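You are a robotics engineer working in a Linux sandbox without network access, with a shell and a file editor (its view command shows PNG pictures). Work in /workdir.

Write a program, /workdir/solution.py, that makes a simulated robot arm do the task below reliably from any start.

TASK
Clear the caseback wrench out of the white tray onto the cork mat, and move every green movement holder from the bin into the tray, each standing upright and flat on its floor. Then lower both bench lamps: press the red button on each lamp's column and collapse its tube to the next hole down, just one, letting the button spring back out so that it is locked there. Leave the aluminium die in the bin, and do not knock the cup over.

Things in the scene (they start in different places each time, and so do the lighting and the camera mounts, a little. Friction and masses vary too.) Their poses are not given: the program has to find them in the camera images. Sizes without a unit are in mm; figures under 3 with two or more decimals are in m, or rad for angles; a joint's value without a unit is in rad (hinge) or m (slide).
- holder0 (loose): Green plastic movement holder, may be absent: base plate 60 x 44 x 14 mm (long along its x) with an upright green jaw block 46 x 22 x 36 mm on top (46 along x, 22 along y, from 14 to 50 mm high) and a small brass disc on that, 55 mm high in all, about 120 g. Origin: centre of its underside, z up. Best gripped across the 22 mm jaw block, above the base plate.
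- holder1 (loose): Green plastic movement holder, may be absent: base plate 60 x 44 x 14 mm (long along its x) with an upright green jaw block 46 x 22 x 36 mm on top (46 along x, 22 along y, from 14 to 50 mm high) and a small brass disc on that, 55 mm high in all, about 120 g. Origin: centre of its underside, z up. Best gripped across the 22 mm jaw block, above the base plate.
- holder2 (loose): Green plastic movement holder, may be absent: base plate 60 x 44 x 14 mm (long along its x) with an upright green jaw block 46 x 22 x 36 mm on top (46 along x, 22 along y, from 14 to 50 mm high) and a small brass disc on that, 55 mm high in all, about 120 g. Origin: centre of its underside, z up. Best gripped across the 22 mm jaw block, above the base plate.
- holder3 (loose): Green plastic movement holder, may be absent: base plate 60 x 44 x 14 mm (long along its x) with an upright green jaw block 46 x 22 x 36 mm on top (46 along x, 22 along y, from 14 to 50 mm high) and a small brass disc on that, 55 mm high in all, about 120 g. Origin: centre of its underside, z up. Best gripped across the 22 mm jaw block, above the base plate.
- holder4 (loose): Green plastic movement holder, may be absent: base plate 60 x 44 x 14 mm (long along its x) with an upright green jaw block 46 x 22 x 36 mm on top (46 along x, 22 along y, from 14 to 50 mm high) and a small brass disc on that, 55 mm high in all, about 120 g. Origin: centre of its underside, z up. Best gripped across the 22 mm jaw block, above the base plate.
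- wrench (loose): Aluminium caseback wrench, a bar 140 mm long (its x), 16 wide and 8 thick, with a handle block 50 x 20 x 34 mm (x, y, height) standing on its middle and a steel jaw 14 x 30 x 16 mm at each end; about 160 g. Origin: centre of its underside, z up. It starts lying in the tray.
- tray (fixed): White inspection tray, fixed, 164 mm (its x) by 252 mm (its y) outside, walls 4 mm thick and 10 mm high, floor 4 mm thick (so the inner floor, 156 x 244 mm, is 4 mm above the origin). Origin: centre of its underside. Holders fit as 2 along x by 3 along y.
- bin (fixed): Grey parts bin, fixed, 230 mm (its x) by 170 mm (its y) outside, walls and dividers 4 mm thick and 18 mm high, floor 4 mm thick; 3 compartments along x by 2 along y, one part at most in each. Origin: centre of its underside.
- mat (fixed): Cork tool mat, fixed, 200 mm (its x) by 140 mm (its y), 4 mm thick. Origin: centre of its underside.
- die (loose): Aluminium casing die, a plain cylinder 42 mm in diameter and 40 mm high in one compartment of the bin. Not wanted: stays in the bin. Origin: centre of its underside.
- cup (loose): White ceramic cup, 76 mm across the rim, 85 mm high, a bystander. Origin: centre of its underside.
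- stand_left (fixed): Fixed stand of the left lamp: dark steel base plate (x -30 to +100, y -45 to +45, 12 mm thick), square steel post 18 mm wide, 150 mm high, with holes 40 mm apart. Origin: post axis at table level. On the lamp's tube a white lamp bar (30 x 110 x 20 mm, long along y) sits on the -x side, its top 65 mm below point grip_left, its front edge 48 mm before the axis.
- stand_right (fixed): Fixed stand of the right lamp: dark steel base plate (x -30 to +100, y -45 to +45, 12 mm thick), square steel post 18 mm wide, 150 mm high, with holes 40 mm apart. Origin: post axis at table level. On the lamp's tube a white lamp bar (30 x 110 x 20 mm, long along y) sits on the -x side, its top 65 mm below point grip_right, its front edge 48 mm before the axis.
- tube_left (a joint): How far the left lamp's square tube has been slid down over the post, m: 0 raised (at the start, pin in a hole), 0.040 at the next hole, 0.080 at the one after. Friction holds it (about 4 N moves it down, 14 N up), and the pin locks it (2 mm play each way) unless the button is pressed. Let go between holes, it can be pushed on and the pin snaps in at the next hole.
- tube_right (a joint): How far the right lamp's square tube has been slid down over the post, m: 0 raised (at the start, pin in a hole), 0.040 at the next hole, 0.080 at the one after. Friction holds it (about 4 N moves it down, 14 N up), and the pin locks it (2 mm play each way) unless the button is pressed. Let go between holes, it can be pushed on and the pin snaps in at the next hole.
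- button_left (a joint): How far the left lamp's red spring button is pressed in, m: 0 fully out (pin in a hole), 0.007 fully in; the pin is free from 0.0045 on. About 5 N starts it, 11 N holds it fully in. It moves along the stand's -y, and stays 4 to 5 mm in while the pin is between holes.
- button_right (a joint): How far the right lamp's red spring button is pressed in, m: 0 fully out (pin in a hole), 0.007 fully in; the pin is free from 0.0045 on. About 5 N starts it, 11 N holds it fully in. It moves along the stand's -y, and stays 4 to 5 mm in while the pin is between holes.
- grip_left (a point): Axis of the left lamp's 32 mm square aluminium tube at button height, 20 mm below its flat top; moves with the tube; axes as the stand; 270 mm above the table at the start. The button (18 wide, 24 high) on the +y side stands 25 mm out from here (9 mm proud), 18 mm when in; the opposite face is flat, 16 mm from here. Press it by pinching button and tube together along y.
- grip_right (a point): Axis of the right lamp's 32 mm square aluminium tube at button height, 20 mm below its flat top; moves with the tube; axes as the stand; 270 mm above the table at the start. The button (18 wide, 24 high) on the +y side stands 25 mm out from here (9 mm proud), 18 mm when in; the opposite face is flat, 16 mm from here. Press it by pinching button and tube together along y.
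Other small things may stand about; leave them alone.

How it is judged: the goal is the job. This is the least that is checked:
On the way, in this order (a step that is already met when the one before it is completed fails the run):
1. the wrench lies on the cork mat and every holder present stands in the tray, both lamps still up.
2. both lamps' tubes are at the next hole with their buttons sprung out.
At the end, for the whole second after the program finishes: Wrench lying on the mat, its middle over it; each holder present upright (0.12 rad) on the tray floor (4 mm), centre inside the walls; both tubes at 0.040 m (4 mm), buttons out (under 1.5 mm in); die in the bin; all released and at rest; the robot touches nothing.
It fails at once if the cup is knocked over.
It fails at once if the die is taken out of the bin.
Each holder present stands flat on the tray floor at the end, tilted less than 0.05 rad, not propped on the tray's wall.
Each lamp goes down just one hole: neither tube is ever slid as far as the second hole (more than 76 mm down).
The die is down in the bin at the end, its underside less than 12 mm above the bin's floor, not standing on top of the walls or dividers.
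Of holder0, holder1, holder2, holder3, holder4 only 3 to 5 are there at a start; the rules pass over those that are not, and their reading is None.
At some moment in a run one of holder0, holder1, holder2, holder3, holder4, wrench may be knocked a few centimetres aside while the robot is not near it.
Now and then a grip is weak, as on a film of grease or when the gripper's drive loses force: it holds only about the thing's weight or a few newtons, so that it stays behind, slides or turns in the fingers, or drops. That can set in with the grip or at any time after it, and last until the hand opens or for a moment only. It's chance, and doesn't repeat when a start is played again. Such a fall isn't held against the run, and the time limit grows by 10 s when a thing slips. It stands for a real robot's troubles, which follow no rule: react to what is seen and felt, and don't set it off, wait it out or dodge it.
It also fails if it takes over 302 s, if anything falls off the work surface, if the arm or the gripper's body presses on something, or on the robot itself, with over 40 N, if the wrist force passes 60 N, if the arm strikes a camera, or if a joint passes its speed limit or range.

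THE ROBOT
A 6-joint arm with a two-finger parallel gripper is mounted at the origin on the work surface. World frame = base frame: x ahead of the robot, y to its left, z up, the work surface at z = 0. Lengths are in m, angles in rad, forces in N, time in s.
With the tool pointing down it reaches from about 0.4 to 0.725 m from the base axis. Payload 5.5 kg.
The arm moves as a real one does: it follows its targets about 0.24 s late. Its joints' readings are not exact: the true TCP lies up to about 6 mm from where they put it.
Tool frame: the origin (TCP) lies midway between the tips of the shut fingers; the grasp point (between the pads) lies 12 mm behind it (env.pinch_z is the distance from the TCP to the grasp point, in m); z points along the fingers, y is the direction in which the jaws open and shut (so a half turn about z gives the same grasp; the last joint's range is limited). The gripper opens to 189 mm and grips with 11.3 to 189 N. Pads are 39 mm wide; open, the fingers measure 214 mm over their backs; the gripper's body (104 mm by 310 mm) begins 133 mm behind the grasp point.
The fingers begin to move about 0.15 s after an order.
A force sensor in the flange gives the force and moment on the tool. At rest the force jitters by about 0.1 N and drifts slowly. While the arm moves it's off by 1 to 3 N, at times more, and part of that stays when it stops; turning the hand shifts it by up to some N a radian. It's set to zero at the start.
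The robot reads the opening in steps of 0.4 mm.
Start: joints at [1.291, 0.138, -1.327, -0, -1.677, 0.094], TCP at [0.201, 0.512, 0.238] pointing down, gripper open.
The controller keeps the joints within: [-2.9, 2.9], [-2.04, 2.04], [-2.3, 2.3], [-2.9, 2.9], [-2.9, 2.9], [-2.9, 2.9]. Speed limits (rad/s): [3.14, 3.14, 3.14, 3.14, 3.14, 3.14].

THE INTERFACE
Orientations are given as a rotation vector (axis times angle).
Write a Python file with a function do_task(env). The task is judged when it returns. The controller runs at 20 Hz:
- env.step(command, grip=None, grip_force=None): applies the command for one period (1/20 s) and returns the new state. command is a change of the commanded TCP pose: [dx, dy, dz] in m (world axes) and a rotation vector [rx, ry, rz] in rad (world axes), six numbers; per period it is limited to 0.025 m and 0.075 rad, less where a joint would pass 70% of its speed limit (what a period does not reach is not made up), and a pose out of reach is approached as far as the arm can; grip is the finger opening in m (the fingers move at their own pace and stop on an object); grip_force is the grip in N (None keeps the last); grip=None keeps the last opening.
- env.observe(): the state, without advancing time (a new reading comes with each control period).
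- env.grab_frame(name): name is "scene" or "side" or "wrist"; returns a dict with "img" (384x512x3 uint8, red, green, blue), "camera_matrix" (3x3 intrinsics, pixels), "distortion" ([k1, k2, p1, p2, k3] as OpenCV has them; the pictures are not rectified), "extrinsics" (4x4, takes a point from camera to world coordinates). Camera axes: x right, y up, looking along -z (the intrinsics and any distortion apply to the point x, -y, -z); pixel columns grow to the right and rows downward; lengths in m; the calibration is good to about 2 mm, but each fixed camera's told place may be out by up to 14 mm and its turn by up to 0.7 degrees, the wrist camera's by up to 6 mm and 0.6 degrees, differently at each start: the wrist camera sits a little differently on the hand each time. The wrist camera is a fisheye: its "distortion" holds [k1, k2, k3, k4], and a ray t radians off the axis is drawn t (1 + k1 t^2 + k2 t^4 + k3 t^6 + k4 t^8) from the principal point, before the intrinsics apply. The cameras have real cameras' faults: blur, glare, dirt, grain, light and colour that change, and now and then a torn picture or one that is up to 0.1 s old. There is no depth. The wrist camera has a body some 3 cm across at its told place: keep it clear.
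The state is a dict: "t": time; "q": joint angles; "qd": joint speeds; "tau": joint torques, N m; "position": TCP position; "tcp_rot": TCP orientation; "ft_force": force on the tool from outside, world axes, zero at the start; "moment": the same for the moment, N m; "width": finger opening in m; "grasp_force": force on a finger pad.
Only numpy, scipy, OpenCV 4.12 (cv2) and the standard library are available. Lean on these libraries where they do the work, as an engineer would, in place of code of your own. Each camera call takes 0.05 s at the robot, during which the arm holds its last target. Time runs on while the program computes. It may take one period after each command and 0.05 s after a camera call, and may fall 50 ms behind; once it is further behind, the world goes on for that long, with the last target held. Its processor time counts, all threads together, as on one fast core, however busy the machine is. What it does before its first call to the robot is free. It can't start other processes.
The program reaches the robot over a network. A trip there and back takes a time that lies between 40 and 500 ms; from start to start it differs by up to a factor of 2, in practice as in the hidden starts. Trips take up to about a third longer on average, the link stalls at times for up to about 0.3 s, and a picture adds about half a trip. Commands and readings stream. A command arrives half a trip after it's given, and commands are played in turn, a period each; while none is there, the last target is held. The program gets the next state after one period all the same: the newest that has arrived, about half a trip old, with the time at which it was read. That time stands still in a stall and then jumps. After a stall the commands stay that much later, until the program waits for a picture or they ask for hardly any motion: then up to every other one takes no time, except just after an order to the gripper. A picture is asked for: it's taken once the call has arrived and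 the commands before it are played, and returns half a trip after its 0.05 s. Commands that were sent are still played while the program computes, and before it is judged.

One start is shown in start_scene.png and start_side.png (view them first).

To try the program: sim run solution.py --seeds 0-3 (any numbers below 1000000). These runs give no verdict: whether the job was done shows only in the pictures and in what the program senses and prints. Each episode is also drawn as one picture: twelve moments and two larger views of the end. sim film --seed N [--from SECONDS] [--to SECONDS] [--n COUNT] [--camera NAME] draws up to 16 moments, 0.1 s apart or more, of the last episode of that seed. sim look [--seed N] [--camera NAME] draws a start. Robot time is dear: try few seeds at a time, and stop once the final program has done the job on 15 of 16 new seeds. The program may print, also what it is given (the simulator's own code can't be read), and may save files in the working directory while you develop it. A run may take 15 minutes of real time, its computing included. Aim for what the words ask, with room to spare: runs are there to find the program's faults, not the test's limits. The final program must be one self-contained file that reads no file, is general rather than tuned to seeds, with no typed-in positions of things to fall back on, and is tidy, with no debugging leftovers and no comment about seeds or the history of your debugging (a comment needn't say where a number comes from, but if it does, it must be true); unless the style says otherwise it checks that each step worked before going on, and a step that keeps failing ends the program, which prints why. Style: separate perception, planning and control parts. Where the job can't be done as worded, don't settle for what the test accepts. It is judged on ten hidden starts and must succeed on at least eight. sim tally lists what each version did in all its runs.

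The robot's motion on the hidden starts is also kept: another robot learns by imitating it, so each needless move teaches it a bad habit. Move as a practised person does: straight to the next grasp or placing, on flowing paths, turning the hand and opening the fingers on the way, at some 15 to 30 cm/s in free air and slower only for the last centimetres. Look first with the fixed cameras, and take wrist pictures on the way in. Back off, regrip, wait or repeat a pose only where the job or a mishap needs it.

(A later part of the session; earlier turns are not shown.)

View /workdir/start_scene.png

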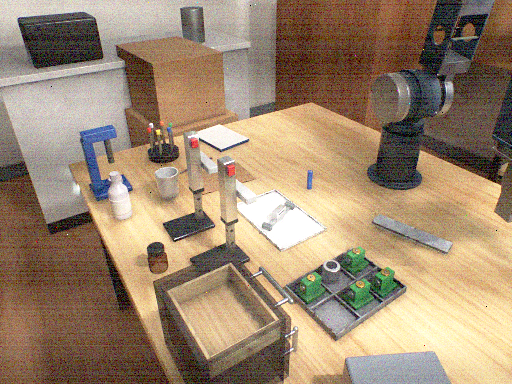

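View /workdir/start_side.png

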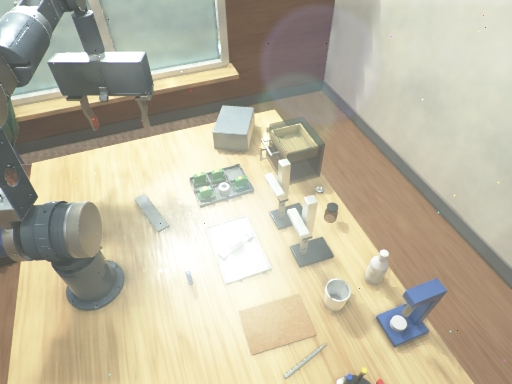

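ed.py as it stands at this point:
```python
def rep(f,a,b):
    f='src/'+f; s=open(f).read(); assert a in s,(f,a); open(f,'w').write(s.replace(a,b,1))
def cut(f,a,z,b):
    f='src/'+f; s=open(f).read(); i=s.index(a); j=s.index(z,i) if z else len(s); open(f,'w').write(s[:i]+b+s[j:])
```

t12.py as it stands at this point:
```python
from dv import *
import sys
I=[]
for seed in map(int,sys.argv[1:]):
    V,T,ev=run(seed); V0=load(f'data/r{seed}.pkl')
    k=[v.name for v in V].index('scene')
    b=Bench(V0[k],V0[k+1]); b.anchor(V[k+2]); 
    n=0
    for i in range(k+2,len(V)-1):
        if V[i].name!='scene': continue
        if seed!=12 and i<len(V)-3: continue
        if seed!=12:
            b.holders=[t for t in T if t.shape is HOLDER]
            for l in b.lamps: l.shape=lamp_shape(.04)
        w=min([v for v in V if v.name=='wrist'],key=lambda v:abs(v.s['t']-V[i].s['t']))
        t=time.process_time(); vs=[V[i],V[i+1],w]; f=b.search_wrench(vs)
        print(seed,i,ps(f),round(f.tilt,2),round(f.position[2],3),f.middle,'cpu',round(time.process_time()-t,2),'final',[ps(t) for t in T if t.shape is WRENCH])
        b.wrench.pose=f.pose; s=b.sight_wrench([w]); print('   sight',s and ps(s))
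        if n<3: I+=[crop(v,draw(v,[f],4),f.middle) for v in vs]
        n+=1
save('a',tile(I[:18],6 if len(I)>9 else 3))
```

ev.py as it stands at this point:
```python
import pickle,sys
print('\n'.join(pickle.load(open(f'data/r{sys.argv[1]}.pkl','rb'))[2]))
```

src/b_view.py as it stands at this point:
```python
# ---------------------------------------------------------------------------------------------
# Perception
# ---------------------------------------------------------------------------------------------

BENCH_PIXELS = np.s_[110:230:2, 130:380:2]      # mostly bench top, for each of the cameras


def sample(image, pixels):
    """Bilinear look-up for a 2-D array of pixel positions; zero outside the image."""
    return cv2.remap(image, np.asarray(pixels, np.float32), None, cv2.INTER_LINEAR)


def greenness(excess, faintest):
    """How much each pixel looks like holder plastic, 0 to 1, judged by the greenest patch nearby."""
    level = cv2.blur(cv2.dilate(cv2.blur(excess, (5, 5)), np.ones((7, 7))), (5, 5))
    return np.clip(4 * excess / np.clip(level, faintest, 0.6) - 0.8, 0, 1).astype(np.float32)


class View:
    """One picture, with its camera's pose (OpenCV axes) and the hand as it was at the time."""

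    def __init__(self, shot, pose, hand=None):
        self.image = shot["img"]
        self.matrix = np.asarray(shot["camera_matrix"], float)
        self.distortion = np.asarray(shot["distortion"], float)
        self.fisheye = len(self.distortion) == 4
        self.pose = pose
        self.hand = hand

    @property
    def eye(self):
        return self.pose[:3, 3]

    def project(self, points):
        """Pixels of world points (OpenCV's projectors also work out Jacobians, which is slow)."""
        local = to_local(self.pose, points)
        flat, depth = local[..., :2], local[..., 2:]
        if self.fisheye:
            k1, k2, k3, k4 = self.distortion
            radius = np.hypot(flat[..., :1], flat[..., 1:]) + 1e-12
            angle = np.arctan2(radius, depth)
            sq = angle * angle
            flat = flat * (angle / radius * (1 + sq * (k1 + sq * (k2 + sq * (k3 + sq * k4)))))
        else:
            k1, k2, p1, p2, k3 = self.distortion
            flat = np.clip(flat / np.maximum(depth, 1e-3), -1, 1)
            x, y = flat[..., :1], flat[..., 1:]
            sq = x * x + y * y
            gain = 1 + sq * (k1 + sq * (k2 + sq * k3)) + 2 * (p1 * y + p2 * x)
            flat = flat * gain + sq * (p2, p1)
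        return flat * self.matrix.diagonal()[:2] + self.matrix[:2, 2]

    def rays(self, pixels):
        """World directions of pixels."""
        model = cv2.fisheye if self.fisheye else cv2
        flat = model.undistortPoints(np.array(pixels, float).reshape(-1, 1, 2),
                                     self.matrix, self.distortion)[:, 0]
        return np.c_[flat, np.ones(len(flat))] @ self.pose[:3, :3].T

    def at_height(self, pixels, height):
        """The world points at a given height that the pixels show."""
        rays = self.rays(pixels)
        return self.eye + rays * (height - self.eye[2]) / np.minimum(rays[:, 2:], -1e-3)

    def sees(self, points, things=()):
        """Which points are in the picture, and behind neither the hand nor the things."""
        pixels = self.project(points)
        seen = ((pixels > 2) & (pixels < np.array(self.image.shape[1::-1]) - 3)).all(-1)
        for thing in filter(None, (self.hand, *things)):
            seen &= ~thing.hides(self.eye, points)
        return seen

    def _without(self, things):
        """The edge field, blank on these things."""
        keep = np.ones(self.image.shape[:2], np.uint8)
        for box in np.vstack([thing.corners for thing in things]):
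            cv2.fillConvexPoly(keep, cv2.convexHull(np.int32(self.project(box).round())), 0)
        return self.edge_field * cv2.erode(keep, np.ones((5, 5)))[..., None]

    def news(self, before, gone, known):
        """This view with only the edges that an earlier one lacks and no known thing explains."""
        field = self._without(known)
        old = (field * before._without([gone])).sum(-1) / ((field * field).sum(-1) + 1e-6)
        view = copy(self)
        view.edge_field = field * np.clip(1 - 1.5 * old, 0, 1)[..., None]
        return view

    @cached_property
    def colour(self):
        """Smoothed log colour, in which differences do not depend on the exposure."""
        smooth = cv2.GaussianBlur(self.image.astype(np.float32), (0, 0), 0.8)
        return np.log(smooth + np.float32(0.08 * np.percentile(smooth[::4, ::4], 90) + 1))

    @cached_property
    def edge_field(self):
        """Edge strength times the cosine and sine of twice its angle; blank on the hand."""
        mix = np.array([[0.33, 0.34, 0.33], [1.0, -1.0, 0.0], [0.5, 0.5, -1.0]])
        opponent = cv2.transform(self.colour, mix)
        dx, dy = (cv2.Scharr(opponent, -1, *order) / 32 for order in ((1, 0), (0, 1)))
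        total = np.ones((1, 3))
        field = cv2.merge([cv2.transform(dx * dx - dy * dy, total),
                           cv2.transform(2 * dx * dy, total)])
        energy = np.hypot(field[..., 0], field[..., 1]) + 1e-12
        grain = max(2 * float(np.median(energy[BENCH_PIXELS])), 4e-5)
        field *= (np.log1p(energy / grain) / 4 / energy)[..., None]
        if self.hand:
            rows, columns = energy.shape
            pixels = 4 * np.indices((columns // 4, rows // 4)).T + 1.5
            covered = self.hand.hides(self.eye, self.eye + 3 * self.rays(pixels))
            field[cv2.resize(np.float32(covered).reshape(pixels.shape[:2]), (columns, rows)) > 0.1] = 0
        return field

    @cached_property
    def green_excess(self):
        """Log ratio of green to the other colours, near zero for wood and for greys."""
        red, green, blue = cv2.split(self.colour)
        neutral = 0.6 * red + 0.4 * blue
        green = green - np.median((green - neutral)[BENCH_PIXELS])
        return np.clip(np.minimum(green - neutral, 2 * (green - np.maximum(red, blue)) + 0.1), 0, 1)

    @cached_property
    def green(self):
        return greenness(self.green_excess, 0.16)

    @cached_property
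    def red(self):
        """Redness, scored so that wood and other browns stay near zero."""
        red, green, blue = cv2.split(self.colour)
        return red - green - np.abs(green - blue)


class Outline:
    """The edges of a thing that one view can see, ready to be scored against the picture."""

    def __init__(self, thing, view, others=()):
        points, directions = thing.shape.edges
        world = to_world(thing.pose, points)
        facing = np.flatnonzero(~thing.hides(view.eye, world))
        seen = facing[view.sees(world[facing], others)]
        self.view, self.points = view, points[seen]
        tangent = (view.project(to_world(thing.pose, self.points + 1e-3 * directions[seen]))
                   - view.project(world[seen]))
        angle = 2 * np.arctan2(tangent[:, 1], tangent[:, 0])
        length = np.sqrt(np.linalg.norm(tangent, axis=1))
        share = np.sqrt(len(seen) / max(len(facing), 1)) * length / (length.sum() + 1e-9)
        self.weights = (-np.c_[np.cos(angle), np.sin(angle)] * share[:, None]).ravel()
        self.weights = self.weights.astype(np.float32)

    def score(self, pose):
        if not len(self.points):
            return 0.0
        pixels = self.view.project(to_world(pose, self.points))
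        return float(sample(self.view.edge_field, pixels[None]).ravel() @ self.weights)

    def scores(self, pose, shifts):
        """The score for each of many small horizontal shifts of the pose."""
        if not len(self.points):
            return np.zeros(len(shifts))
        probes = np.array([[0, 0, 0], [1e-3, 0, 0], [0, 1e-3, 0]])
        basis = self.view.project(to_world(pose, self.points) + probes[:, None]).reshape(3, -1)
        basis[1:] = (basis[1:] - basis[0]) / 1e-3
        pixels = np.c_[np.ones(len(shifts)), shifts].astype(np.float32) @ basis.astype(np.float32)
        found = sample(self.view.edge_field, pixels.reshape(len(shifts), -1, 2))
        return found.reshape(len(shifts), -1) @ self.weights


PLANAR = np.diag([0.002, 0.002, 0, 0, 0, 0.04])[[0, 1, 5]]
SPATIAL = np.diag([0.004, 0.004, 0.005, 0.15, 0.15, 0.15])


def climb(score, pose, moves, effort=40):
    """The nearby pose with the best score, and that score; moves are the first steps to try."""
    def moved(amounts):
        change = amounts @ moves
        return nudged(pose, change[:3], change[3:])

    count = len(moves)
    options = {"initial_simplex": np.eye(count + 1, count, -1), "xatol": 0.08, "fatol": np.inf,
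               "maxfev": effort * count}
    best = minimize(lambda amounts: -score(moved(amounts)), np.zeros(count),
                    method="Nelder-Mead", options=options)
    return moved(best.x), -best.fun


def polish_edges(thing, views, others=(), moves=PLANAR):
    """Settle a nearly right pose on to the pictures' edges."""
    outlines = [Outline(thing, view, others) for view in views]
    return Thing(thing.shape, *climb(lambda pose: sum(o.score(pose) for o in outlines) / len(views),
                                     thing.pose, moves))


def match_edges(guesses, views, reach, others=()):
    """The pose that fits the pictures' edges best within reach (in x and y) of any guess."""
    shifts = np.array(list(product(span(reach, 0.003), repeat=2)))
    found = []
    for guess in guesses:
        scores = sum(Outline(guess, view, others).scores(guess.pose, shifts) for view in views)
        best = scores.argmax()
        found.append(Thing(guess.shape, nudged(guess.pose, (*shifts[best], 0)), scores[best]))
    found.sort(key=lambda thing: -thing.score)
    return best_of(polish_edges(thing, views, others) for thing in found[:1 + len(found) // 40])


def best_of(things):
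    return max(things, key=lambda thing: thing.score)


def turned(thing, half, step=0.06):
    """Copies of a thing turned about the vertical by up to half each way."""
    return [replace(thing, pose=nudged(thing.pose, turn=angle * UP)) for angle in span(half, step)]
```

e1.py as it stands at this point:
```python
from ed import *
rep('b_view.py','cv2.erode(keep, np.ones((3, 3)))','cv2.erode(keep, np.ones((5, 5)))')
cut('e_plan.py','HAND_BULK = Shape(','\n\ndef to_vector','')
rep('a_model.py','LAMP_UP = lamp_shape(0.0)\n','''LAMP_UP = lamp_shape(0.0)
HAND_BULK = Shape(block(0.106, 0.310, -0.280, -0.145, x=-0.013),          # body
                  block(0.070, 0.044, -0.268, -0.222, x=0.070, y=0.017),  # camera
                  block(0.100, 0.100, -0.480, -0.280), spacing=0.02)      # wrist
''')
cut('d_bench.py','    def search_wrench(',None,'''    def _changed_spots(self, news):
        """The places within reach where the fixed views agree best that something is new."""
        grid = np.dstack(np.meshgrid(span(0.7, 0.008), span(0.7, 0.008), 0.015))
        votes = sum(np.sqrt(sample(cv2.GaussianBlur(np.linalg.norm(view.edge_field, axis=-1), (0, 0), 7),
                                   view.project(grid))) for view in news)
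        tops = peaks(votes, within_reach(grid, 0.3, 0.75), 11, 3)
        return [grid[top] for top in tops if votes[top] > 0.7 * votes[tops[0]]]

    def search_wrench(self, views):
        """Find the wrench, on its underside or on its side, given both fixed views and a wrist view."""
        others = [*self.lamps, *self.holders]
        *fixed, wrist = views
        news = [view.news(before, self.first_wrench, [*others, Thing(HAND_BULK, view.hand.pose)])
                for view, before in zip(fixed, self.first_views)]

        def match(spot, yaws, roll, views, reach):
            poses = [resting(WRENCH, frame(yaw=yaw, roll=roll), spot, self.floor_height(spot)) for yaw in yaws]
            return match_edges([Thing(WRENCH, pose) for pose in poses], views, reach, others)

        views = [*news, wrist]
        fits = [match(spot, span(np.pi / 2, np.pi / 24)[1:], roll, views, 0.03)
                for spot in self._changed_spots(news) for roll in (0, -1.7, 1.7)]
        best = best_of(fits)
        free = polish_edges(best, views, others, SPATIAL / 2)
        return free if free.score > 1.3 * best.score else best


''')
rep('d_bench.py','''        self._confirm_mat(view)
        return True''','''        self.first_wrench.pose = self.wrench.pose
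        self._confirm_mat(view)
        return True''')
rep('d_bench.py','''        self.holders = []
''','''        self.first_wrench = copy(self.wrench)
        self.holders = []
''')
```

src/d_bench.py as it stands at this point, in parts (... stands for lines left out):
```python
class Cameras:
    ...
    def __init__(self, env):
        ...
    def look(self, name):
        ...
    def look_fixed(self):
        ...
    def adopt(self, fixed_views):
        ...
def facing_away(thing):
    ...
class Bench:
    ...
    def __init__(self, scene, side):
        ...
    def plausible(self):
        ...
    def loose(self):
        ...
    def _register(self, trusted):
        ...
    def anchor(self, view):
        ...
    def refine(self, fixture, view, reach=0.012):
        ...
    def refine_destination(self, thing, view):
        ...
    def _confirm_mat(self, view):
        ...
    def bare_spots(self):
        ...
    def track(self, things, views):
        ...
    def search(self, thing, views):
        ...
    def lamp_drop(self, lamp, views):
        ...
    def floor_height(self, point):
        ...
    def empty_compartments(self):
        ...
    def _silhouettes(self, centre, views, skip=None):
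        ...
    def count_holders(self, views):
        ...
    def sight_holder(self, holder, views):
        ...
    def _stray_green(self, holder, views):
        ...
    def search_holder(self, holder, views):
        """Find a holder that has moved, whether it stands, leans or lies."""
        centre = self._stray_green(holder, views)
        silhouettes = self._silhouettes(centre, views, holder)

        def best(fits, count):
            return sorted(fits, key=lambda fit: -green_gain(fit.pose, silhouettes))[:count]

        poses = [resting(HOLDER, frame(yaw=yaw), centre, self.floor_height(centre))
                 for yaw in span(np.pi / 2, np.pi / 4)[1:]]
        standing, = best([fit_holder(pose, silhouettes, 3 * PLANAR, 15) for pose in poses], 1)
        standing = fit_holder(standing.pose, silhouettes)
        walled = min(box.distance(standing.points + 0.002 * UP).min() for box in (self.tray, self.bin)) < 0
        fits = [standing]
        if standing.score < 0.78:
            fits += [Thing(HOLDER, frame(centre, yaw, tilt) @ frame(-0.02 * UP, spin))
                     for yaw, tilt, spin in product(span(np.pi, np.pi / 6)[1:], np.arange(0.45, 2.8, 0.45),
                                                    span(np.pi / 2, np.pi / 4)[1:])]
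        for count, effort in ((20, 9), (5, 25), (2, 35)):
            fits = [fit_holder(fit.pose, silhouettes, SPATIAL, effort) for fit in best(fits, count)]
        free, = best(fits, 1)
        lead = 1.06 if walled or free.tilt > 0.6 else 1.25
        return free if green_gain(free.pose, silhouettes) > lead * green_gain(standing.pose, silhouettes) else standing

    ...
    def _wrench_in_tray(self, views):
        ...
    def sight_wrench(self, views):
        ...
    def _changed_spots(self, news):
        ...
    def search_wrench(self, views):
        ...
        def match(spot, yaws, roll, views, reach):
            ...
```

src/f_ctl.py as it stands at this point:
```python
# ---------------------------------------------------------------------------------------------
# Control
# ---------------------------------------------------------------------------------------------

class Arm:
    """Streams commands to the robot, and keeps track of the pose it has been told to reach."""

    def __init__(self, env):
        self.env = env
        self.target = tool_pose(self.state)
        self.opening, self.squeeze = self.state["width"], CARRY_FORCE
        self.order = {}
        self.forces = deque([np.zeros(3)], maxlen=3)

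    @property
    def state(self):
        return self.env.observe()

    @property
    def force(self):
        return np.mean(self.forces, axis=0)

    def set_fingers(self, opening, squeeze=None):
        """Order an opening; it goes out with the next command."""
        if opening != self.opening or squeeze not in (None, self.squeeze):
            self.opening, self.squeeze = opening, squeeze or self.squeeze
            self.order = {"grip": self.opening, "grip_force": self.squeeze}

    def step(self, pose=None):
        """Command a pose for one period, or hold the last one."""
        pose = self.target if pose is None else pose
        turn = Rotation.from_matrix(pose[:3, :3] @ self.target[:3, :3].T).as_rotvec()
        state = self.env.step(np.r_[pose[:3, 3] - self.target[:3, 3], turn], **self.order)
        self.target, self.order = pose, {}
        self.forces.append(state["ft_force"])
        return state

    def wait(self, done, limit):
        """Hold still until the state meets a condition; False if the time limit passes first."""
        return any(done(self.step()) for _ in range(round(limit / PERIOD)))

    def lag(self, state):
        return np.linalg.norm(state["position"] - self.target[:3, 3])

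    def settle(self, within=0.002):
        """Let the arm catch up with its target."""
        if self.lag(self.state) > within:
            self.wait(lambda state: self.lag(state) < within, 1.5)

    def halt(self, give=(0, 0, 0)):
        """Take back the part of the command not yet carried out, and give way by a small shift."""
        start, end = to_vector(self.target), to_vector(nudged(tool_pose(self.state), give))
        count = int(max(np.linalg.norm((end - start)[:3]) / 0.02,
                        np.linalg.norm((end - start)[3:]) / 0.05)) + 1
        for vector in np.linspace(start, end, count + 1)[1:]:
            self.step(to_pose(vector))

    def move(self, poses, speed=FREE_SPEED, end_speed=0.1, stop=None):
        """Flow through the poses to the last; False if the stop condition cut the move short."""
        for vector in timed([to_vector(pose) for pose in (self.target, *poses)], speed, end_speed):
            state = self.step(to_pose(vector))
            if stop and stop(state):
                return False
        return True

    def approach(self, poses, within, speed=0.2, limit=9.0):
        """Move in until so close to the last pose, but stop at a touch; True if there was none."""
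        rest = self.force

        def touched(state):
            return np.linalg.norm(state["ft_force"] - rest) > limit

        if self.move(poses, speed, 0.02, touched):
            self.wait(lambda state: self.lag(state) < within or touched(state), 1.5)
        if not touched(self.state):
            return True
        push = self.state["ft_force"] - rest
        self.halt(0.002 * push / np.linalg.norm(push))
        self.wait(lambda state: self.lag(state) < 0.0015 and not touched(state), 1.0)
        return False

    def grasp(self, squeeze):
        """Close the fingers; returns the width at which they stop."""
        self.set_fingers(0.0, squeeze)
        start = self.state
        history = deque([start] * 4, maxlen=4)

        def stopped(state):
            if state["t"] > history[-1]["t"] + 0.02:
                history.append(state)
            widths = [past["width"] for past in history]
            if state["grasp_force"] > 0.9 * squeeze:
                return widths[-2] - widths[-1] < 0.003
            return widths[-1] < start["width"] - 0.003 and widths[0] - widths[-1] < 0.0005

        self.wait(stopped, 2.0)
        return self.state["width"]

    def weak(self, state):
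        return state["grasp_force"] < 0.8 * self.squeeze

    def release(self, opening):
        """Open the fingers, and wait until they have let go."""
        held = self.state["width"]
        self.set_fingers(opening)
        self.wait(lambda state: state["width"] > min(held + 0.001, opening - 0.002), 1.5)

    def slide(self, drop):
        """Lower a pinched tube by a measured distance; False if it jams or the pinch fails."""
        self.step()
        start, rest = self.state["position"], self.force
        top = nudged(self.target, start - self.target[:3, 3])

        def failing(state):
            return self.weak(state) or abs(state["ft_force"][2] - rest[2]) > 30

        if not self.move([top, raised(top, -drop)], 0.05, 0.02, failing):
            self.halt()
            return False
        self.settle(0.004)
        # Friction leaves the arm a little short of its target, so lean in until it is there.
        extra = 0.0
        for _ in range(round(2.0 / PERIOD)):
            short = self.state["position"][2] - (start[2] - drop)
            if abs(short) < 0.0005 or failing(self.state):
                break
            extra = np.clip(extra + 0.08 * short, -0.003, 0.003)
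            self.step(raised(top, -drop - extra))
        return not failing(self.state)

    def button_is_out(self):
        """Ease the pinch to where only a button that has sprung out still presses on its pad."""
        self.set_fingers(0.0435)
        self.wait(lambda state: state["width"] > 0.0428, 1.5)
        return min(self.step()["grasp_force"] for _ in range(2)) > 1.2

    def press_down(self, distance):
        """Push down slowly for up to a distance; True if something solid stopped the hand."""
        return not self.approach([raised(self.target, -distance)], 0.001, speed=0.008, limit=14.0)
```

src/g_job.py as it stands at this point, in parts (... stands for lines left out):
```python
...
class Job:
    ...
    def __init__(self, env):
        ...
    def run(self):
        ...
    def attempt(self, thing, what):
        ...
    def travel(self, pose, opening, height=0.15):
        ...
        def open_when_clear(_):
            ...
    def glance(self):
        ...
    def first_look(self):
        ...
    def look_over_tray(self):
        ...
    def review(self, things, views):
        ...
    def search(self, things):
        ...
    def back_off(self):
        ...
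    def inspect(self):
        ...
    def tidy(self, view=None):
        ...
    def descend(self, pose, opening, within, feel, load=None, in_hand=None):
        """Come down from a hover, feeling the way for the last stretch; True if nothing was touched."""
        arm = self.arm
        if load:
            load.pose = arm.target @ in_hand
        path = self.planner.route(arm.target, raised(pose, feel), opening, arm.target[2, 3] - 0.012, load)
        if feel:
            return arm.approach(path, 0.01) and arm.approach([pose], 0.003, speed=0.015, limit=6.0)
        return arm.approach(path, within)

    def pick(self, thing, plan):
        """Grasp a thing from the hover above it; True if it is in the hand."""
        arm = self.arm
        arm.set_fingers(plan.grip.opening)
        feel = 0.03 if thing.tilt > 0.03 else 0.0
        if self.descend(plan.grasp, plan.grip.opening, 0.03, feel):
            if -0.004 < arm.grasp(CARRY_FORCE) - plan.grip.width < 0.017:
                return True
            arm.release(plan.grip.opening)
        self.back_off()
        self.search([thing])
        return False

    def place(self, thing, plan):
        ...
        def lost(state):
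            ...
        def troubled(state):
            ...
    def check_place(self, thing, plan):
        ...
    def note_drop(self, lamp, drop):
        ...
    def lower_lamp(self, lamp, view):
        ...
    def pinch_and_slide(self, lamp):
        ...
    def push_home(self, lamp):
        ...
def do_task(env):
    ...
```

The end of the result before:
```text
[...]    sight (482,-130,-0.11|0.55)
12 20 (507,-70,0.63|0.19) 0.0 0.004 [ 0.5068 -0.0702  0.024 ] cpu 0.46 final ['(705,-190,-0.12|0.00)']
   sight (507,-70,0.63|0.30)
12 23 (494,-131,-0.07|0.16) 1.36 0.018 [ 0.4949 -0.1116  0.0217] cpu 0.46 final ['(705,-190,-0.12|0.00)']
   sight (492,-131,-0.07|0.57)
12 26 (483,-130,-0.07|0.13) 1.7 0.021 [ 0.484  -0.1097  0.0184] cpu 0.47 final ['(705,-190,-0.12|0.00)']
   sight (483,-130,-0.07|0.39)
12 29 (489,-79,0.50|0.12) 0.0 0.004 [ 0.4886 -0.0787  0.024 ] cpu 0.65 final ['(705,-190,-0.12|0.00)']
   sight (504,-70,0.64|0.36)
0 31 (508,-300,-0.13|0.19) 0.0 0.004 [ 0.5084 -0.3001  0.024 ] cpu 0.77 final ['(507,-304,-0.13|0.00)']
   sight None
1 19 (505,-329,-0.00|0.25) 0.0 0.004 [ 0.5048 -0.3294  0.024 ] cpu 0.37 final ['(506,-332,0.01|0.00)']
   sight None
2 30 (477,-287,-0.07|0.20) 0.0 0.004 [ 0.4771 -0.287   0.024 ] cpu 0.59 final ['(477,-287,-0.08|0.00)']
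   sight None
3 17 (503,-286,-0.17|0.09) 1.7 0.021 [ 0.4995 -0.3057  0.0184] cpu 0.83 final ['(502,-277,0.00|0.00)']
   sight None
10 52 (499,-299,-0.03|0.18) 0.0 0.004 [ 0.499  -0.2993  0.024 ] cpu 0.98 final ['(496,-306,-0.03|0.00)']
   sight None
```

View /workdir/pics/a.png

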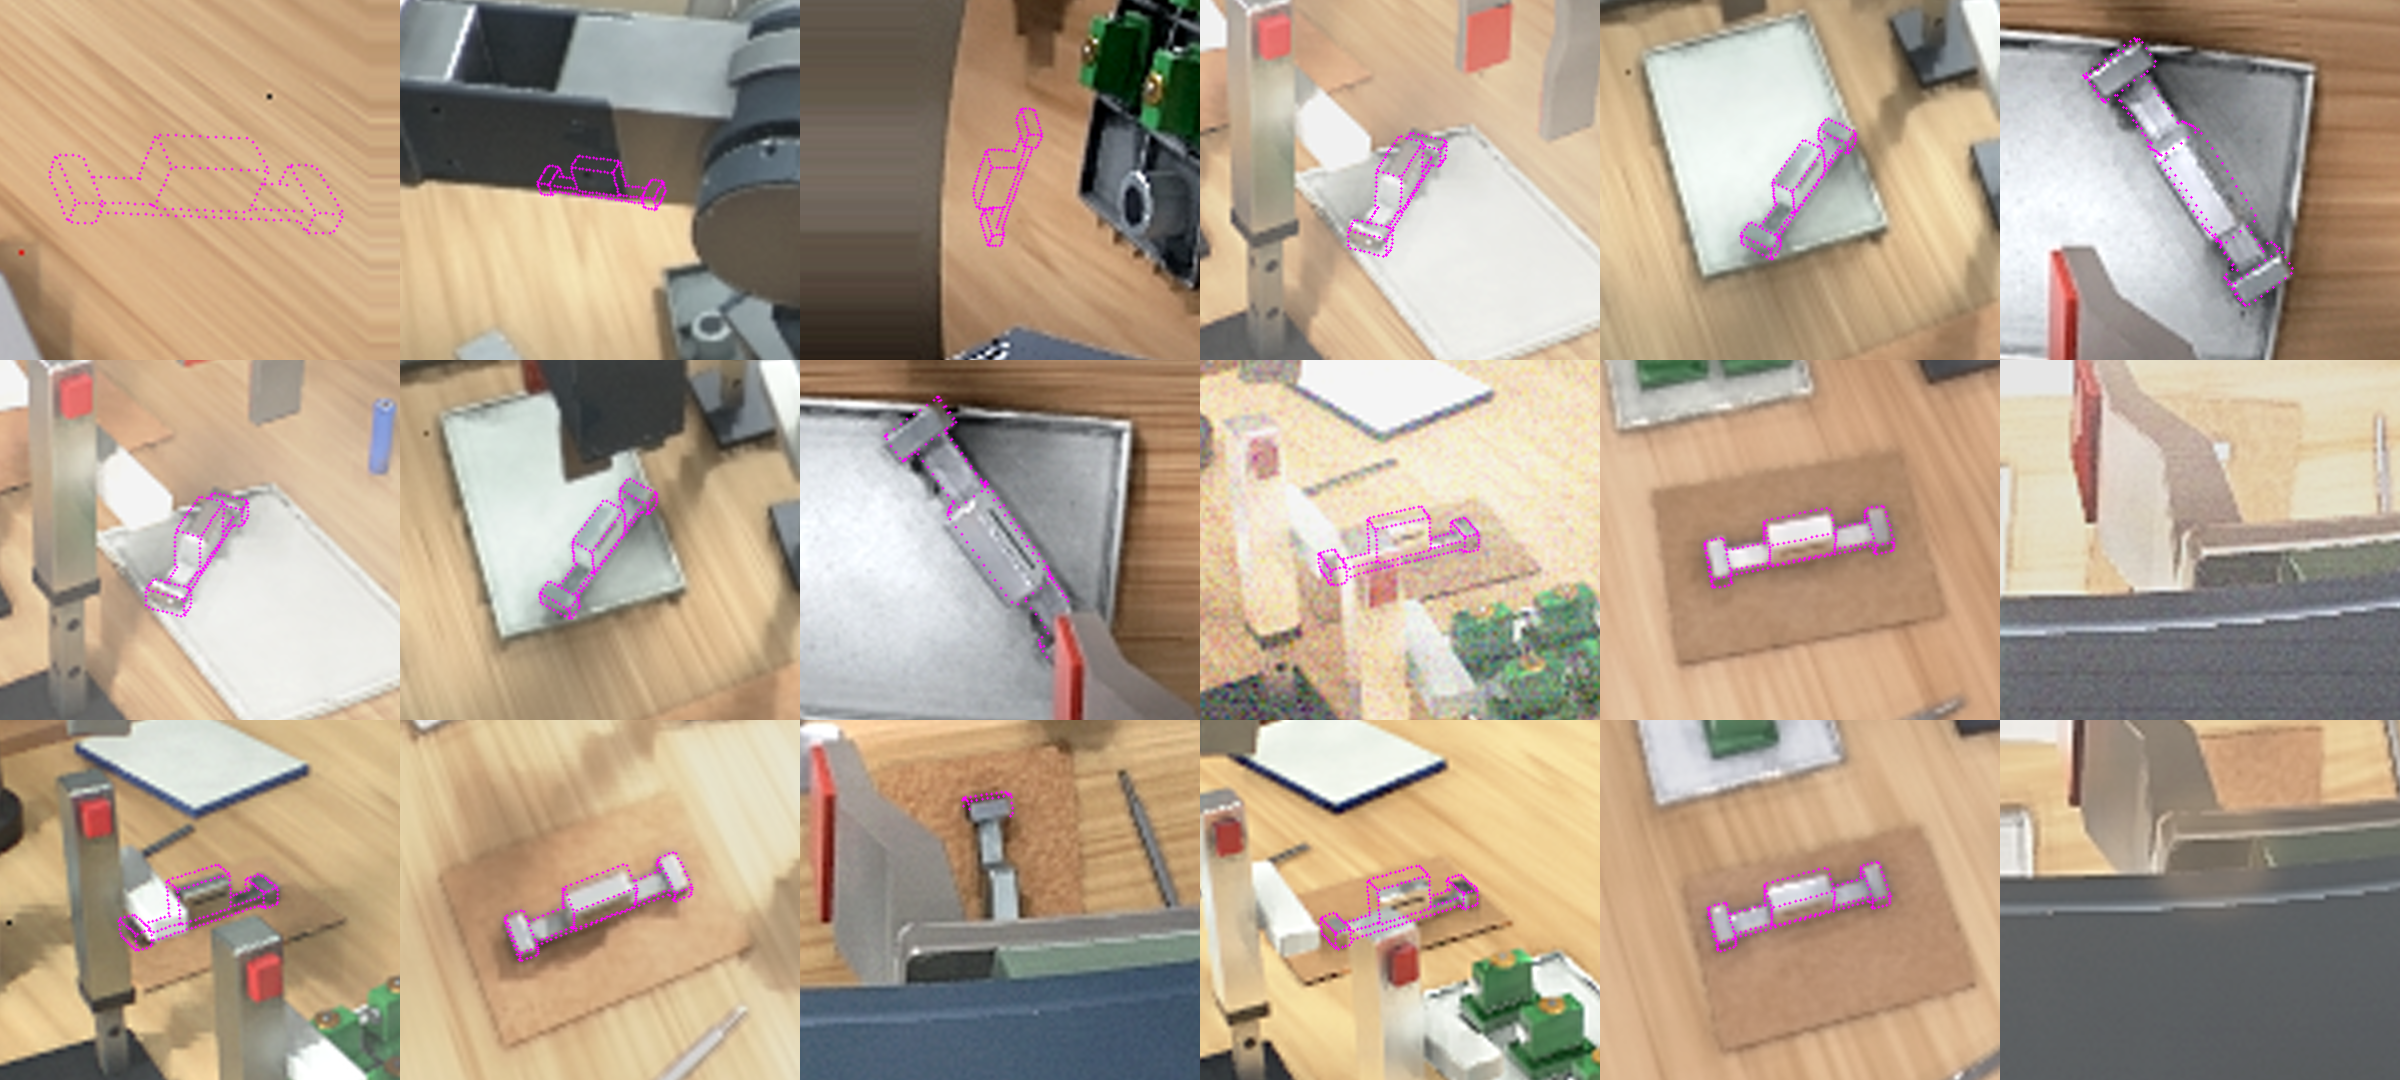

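```bash
cd /workdir && cat > e1.py <<'E'
from ed import *
cut('b_view.py','    def _without(','    @cached_property\n    def colour','''    def _weighted(self, weights):
        view = copy(self)
        view.edge_field = self.edge_field * weights[..., None]
        return view

    def without(self, things):
        """The same view, blank where these things are."""
        keep = np.ones(self.image.shape[:2], np.uint8)
        for box in np.vstack([thing.corners for thing in things]):
            cv2.fillConvexPoly(keep, cv2.convexHull(np.int32(self.project(box).round())), 0)
        return self._weighted(cv2.erode(keep, np.ones((5, 5))))

    def without_rims(self, fixtures):
        """The same view, blank along the top edges of these things."""
        keep = np.ones(self.image.shape[:2], np.uint8)
        for box in np.vstack([fixture.corners for fixture in fixtures]):
            rim = np.linspace(box[[1, 3, 7, 5]], box[[3, 7, 5, 1]], 8, axis=1).reshape(-1, 3)
            cv2.polylines(keep, [np.int32(self.project(rim).round())], True, 0, 3)
        return self._weighted(keep)

    def since(self, before):
        """The same view with only those edges that an earlier one from the same camera lacks."""
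        field = self.edge_field
        old = (field * before.edge_field).sum(-1) / ((field * field).sum(-1) + 1e-6)
        return self._weighted(np.clip(1 - 1.5 * old, 0, 1))

''')
cut('d_bench.py','    def _changed_spots(',None,'''    def _changed_spots(self, views):
        """The places about the tray and the mat where these views have the most edges."""
        grid = np.dstack(np.meshgrid(span(0.75, 0.008), span(0.75, 0.008), 0.015))
        strengths = [np.linalg.norm(view.edge_field, axis=-1) for view in views]
        votes = sum(np.sqrt(sample(cv2.GaussianBlur(strength, (0, 0), 7), view.project(grid)))
                    for strength, view in zip(strengths, views))
        nearby = np.minimum(self.tray.distance(grid), self.mat.distance(grid)) < 0.12
        tops = peaks(votes * nearby, nearby, 11, 3)
        return [grid[top] for top in tops if votes[top] >= 0.6 * votes[tops[0]]]

    def search_wrench(self, views):
        """Find the wrench, on its underside or on its side, in both fixed views and a wrist view."""
        others = [*self.lamps, *self.holders]
        *fixed, wrist = views
        fixed = [view.since(before.without([self.first_wrench]))
                 .without([*others, Thing(HAND_BULK, view.hand.pose)])
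                 for view, before in zip(fixed, self.first_views)]
        views = [*fixed, wrist.without_rims([self.tray, self.mat])]
        fits = []
        for spot, roll in product(self._changed_spots(fixed), (0, -1.7, 1.7)):
            poses = [resting(WRENCH, frame(yaw=yaw, roll=roll), spot, self.floor_height(spot))
                     for yaw in span(np.pi / 2, np.pi / 24)[1:]]
            fits.append(match_edges([Thing(WRENCH, pose) for pose in poses], views, 0.036, others))
        best = max(fits, key=lambda fit: fit.score * (1 - 0.1 * fit.tilt))
        free = polish_edges(best, views, others, SPATIAL / 2)
        return free if free.score > 1.3 * best.score else best


''')
E
python3 e1.py; python3 t12.py 12 3 6 7 11 2>&1 | grep -v sight
```

View /workdir/pics/a.png

```text
12 4 (490,-79,0.52|0.10) 0.0 0.004 [ 0.4899 -0.0791  0.024 ] cpu 0.53 final ['(705,-190,-0.12|0.00)']
12 8 (505,-71,0.64|0.16) 0.0 0.004 [ 0.5051 -0.0712  0.024 ] cpu 0.5 final ['(705,-190,-0.12|0.00)']
12 11 (507,-70,0.62|0.19) 0.0 0.004 [ 0.5072 -0.0703  0.024 ] cpu 0.5 final ['(705,-190,-0.12|0.00)']
12 14 (506,-71,0.64|0.17) 0.0 0.004 [ 0.5057 -0.0708  0.024 ] cpu 0.49 final ['(705,-190,-0.12|0.00)']
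12 17 (489,-78,0.51|0.09) 0.0 0.004 [ 0.4893 -0.0782  0.024 ] cpu 0.48 final ['(705,-190,-0.12|0.00)']
12 20 (507,-70,0.63|0.19) 0.0 0.004 [ 0.5069 -0.0702  0.024 ] cpu 0.49 final ['(705,-190,-0.12|0.00)']
12 23 (491,-77,0.50|0.11) 0.0 0.004 [ 0.4911 -0.0768  0.024 ] cpu 0.48 final ['(705,-190,-0.12|0.00)']
12 26 (492,-77,0.52|0.08) 0.0 0.004 [ 0.4921 -0.0767  0.024 ] cpu 0.5 final ['(705,-190,-0.12|0.00)']
12 29 (489,-80,0.53|0.12) 0.0 0.004 [ 0.4892 -0.0802  0.024 ] cpu 0.48 final ['(705,-190,-0.12|0.00)']
3 17 (503,-277,-0.01|0.16) 0.0 0.004 [ 0.5034 -0.2766  0.024 ] cpu 0.39 final ['(502,-277,0.00|0.00)']
6 27 (522,-329,0.13|0.21) 0.0 0.004 [ 0.5216 -0.3294  0.024 ] cpu 0.41 final ['(513,-331,0.14|0.00)']
7 24 (516,-306,0.05|0.15) 0.27 0.008 [ 0.5168 -0.3109  0.0278] cpu 0.73 final ['(519,-317,-0.08|0.00)']
11 43 (585,-311,-0.19|0.10) 0.0 0.004 [ 0.5848 -0.3105  0.024 ] cpu 0.92 final ['(534,-314,0.02|0.00)']
```

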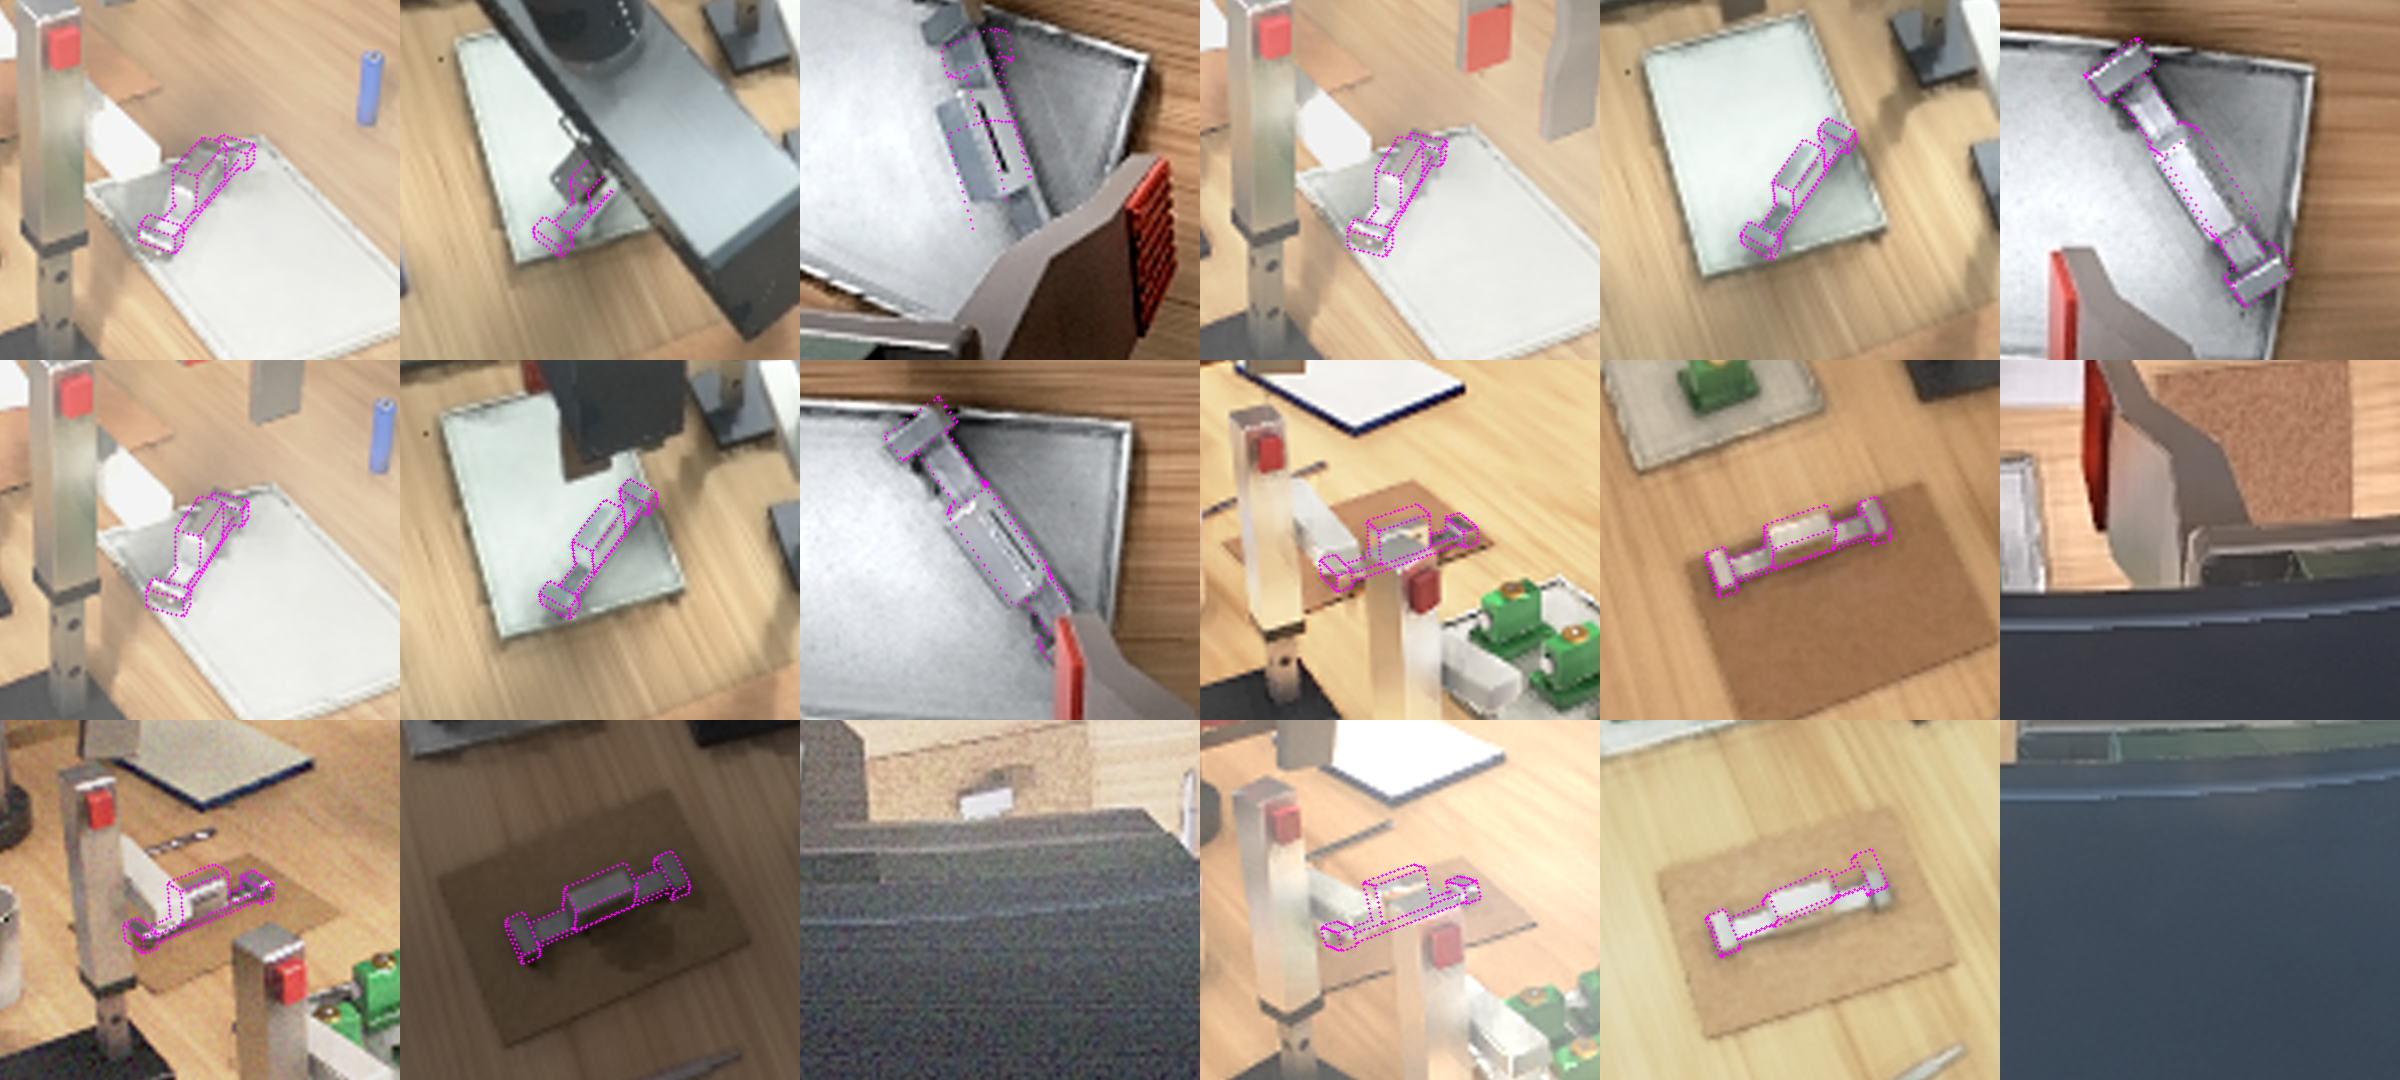

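```bash
cd /workdir && cat > e1.py <<'E'
from ed import *
rep('d_bench.py','''        free = polish_edges(best, views, others, SPATIAL / 2)
        return free if free.score > 1.3 * best.score else best
''','''        best = match_edges(turned(best, 0.2, 0.04), views, 0.054, others)
        free = polish_edges(best, views, others, SPATIAL / 2)
        return self._above_floor(free, wrist) if free.score > 1.3 * best.score else best
''')
rep('d_bench.py','''    # Holders
''','''    def _above_floor(self, thing, view):
        """The thing brought up along a view's line of sight, if it was fitted sunk into the floor."""
        sunk = max(self.floor_height(thing.middle) - thing.corners[..., 2].min(), 0)
        ray = view.eye - thing.middle
        return replace(thing, pose=nudged(thing.pose, ray * sunk / ray[2]))

    # Holders
''')
rep('d_bench.py','''        return free if green_gain(free.pose, silhouettes) > lead * green_gain(standing.pose, silhouettes) else standing
''','''        if green_gain(free.pose, silhouettes) > lead * green_gain(standing.pose, silhouettes):
            return self._above_floor(free, views[-1])
        return standing
''')
rep('f_ctl.py','> 1.2\n','> 1.8\n')
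rep('f_ctl.py','self.halt(0.002 * push','self.halt(0.004 * push')
rep('g_job.py','speed=0.015, limit=6.0','speed=0.015 if load else 0.009, limit=6.0')
rep('g_job.py','feel = 0.03 if','feel = 0.027 if')
E
python3 e1.py; python3 t12.py 12 3 6 7 11 2>&1 | grep -v sight; python3 ev.py 13 | cut -c1-150
```

```text
12 4 (505,-70,0.63|0.15) 0.0 0.004 [ 0.5047 -0.0702  0.024 ] cpu 0.54 final ['(705,-190,-0.12|0.00)']
12 8 (505,-71,0.64|0.16) 0.0 0.004 [ 0.5054 -0.0711  0.024 ] cpu 0.55 final ['(705,-190,-0.12|0.00)']
12 11 (507,-70,0.62|0.19) 0.0 0.004 [ 0.5071 -0.0704  0.024 ] cpu 0.54 final ['(705,-190,-0.12|0.00)']
12 14 (506,-71,0.64|0.17) 0.0 0.004 [ 0.5056 -0.0709  0.024 ] cpu 0.55 final ['(705,-190,-0.12|0.00)']
12 17 (506,-70,0.64|0.15) 0.0 0.004 [ 0.5057 -0.0704  0.024 ] cpu 0.56 final ['(705,-190,-0.12|0.00)']
12 20 (507,-70,0.63|0.19) 0.0 0.004 [ 0.5068 -0.0702  0.024 ] cpu 0.57 final ['(705,-190,-0.12|0.00)']
12 23 (504,-70,0.64|0.17) 0.0 0.004 [ 0.5044 -0.0699  0.024 ] cpu 0.54 final ['(705,-190,-0.12|0.00)']
12 26 (505,-71,0.64|0.15) 0.0 0.004 [ 0.5054 -0.0707  0.024 ] cpu 0.57 final ['(705,-190,-0.12|0.00)']
12 29 (504,-70,0.63|0.17) 0.0 0.004 [ 0.5043 -0.0701  0.024 ] cpu 0.54 final ['(705,-190,-0.12|0.00)']
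3 17 (503,-277,-0.01|0.16) 0.0 0.004 [ 0.5034 -0.2766  0.024 ] cpu 0.44 final ['(502,-277,0.00|0.00)']
6 27 (522,-329,0.13|0.21) 0.0 0.004 [ 0.5216 -0.3294  0.024 ] cpu 0.46 final ['(513,-331,0.14|0.00)']
7 24 (516,-315,-0.09|0.17) 0.0 0.004 [ 0.5162 -0.315   0.024 ] cpu 0.71 final ['(519,-317,-0.08|0.00)']
11 43 (537,-313,0.02|0.20) 0.0 0.004 [ 0.5372 -0.3127  0.024 ] cpu 0.98 final ['(534,-314,0.02|0.00)']
start [L(669.2,45.8,0 y-0.07 t0.00|0.53) L(675.4,-180.8,0 y-0.02 t0.00|0.62) B(477.1,312.1,0 y-0.15 t0.00|0.54) T(497.5,-6.3,0 y-0.06 t0.00|0.68) M(51
1.56 f2 Planner.transfer [W(498.4,29.4,4 y0.58 t0.00|0.27) ] => ax1 [0.498, 0.029, 0.02, 0.583, 0.0, 0.0]->[0.514, -0.3, 0.02, 0.099, 0.0, 0.0]  cpu0.
1.56 f2 Planner.route [  0.0600 0.2100] => [  ]  cpu0.01
4.58 f3 Bench.anchor [] => True  cpu0.14
4.58 f3 Planner.route [  0.0600 0.2500] => [  ]  cpu0.01
6.03 f4 Bench.sight_wrench [[]] => W(509.9,27.1,4 y0.60 t0.00|0.38)  cpu0.04
6.03 f4 Bench.sight_holder [H(420.2,356.6,4 y-0.16 t0.00|0.00) []] => H(419.9,352.5,4 y-0.12 t0.00|0.95)  cpu0.01
6.03 f4 Bench.sight_holder [H(483.1,270.2,4 y-0.12 t0.00|0.00) []] => H(481.9,267.5,4 y-0.12 t0.00|0.95)  cpu0.01
6.03 f4 Bench.sight_holder [H(556.3,257.3,4 y-0.07 t0.00|0.00) []] => H(556.1,255.6,4 y-0.10 t0.00|0.96)  cpu0.01
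6.03 f4 Bench.refine [L(680.2,43.8,0 y-0.05 t0.00|0.53) ] => True [L(680.2,43.9,0 y-0.05 t0.00|0.53) ] cpu0.01
7.95 f4 Arm.approach [[ ] 0.0060] => True  cpu0.03
8.47 f4 Arm.grasp [20.0000] => 0.0339  cpu0.01
10.33 f4 Arm.slide [0.0200] => True  cpu0.05
10.88 f4 Arm.button_is_out [] => False  cpu0.01
12.80 f6 Bench.lamp_drop [L(680.2,43.9,0 y-0.05 t0.00|0.53) [ ]] => 0.0210  cpu0.08
12.85 f6 Bench.lamp_drop [L(686.5,-189.1,0 y0.03 t0.00|0.62) [ ]] => 0.0000  cpu0.02
12.85 f6 Bench.sight_wrench [[ ]] => W(509.8,25.6,4 y0.59 t0.00|0.26)  cpu0.03
12.85 f6 Bench.sight_holder [H(420.2,356.6,4 y-0.16 t0.00|0.00) [ ]] => H(420.4,355.7,4 y-0.16 t0.00|0.91)  cpu0.03
12.85 f6 Bench.sight_holder [H(483.1,270.2,4 y-0.12 t0.00|0.00) [ ]] => H(483.4,270.5,4 y-0.09 t0.00|0.93)  cpu0.02
12.90 f6 Bench.sight_holder [H(556.3,257.3,4 y-0.07 t0.00|0.00) [ ]] => H(556.7,258.1,4 y-0.11 t0.00|0.92)  cpu0.03
12.90 f6 Job.lower_lamp [L(680.2,43.8,0 y-0.05 t0.00|0.53) ] => None  cpu0.36
12.90 f6 Planner.route [  0.0800 0.3093] => [  ]  cpu0.01
14.06 f7 Bench.refine [L(680.2,43.9,0 y-0.05 t0.00|0.53) ] => True [L(678.5,43.9,0 y-0.05 t0.00|0.53) ] cpu0.05
15.21 f7 Arm.approach [[ ] 0.0060] => True  cpu0.03
15.79 f7 Arm.grasp [20.0000] => 0.0339  cpu0.01
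17.41 f7 Arm.slide [0.0130] => True  cpu0.04
17.95 f7 Arm.button_is_out [] => False  cpu0.01
19.98 f9 Bench.lamp_drop [L(678.5,43.9,0 y-0.05 t0.00|0.53) [ ]] => 0.0350  cpu0.10
20.04 f9 Bench.lamp_drop [L(686.5,-189.1,0 y0.03 t0.00|0.62) [ ]] => 0.0000  cpu0.02
20.04 f9 Bench.sight_wrench [[ ]] => W(509.6,25.4,4 y0.59 t0.00|0.27)  cpu0.03
20.04 f9 Bench.sight_holder [H(420.2,356.6,4 y-0.16 t0.00|0.00) [ ]] => H(420.3,355.7,4 y-0.17 t0.00|0.90)  cpu0.02
20.04 f9 Bench.sight_holder [H(483.1,270.2,4 y-0.12 t0.00|0.00) [ ]] => H(483.3,269.9,4 y-0.11 t0.00|0.93)  cpu0.02
20.04 f9 Bench.sight_holder [H(556.3,257.3,4 y-0.07 t0.00|0.00) [ ]] => H(556.3,258.0,4 y-0.12 t0.00|0.92)  cpu0.02
20.04 f9 Job.lower_lamp [L(680.2,43.9,0 y-0.05 t0.00|0.53) None] => None  cpu0.43
20.04 f9 Planner.route [  0.0800 0.3093] => [  ]  cpu0.01
20.93 f10 Bench.refine [L(678.5,43.9,0 y-0.05 t0.00|0.53) ] => True [L(678.1,43.5,0 y-0.06 t0.00|0.53) ] cpu0.04
22.50 f10 Arm.approach [[ ] 0.0020] => True  cpu0.03
24.70 f10 Arm.halt [] => None  cpu0.00
25.69 f10 Arm.approach [[] 0.0010] => False  cpu0.07
25.69 f10 Arm.press_down [0.0270] => True  cpu0.07
25.95 f10 Job.lower_lamp [L(678.5,43.9,0 y-0.05 t0.00|0.53) None] => None  cpu0.18
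25.95 f10 Planner.route [  0.0800 0.3200] => [  ]  cpu0.01
27.83 f11 Bench.refine [L(686.5,-189.1,0 y0.03 t0.00|0.62) ] => True [L(683.7,-183.5,0 y-0.01 t0.00|0.62) ] cpu0.05
28.96 f11 Arm.approach [[ ] 0.0060] => True  cpu0.02
29.50 f11 Arm.grasp [20.0000] => 0.0339  cpu0.01
31.39 f11 Arm.slide [0.0360] => True  cpu0.05
31.96 f11 Arm.button_is_out [] => True  cpu0.01
32.31 f11 Job.lower_lamp [L(686.5,-189.1,0 y0.03 t0.00|0.62) None] => None  cpu0.21
33.87 f13 Bench.lamp_drop [L(678.1,43.5,0 y-0.06 t0.00|0.53) [ ]] => 0.0440  cpu0.09
33.93 f13 Bench.lamp_drop [L(683.7,-183.5,0 y-0.01 t0.00|0.62) [ ]] => 0.0350  cpu0.03
33.93 f13 Bench.sight_wrench [[ ]] => W(509.5,25.4,4 y0.59 t0.00|0.28)  cpu0.03
33.93 f13 Bench.sight_holder [H(420.2,356.6,4 y-0.16 t0.00|0.00) [ ]] => H(420.5,355.8,4 y-0.17 t0.00|0.90)  cpu0.02
33.93 f13 Bench.sight_holder [H(483.1,270.2,4 y-0.12 t0.00|0.00) [ ]] => H(482.8,270.3,4 y-0.10 t0.00|0.93)  cpu0.02
33.93 f13 Bench.sight_holder [H(556.3,257.3,4 y-0.07 t0.00|0.00) [ ]] => H(556.3,258.0,4 y-0.10 t0.00|0.91)  cpu0.02
end [L(678.1,43.5,0 y-0.06 t0.00|0.53) L(683.7,-183.5,0 y-0.01 t0.00|0.62) B(487.8,308.8,0 y-0.15 t0.00|0.54) T(510.2,-7.2,0 y-0.06 t0.00|0.68) M(525.
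```

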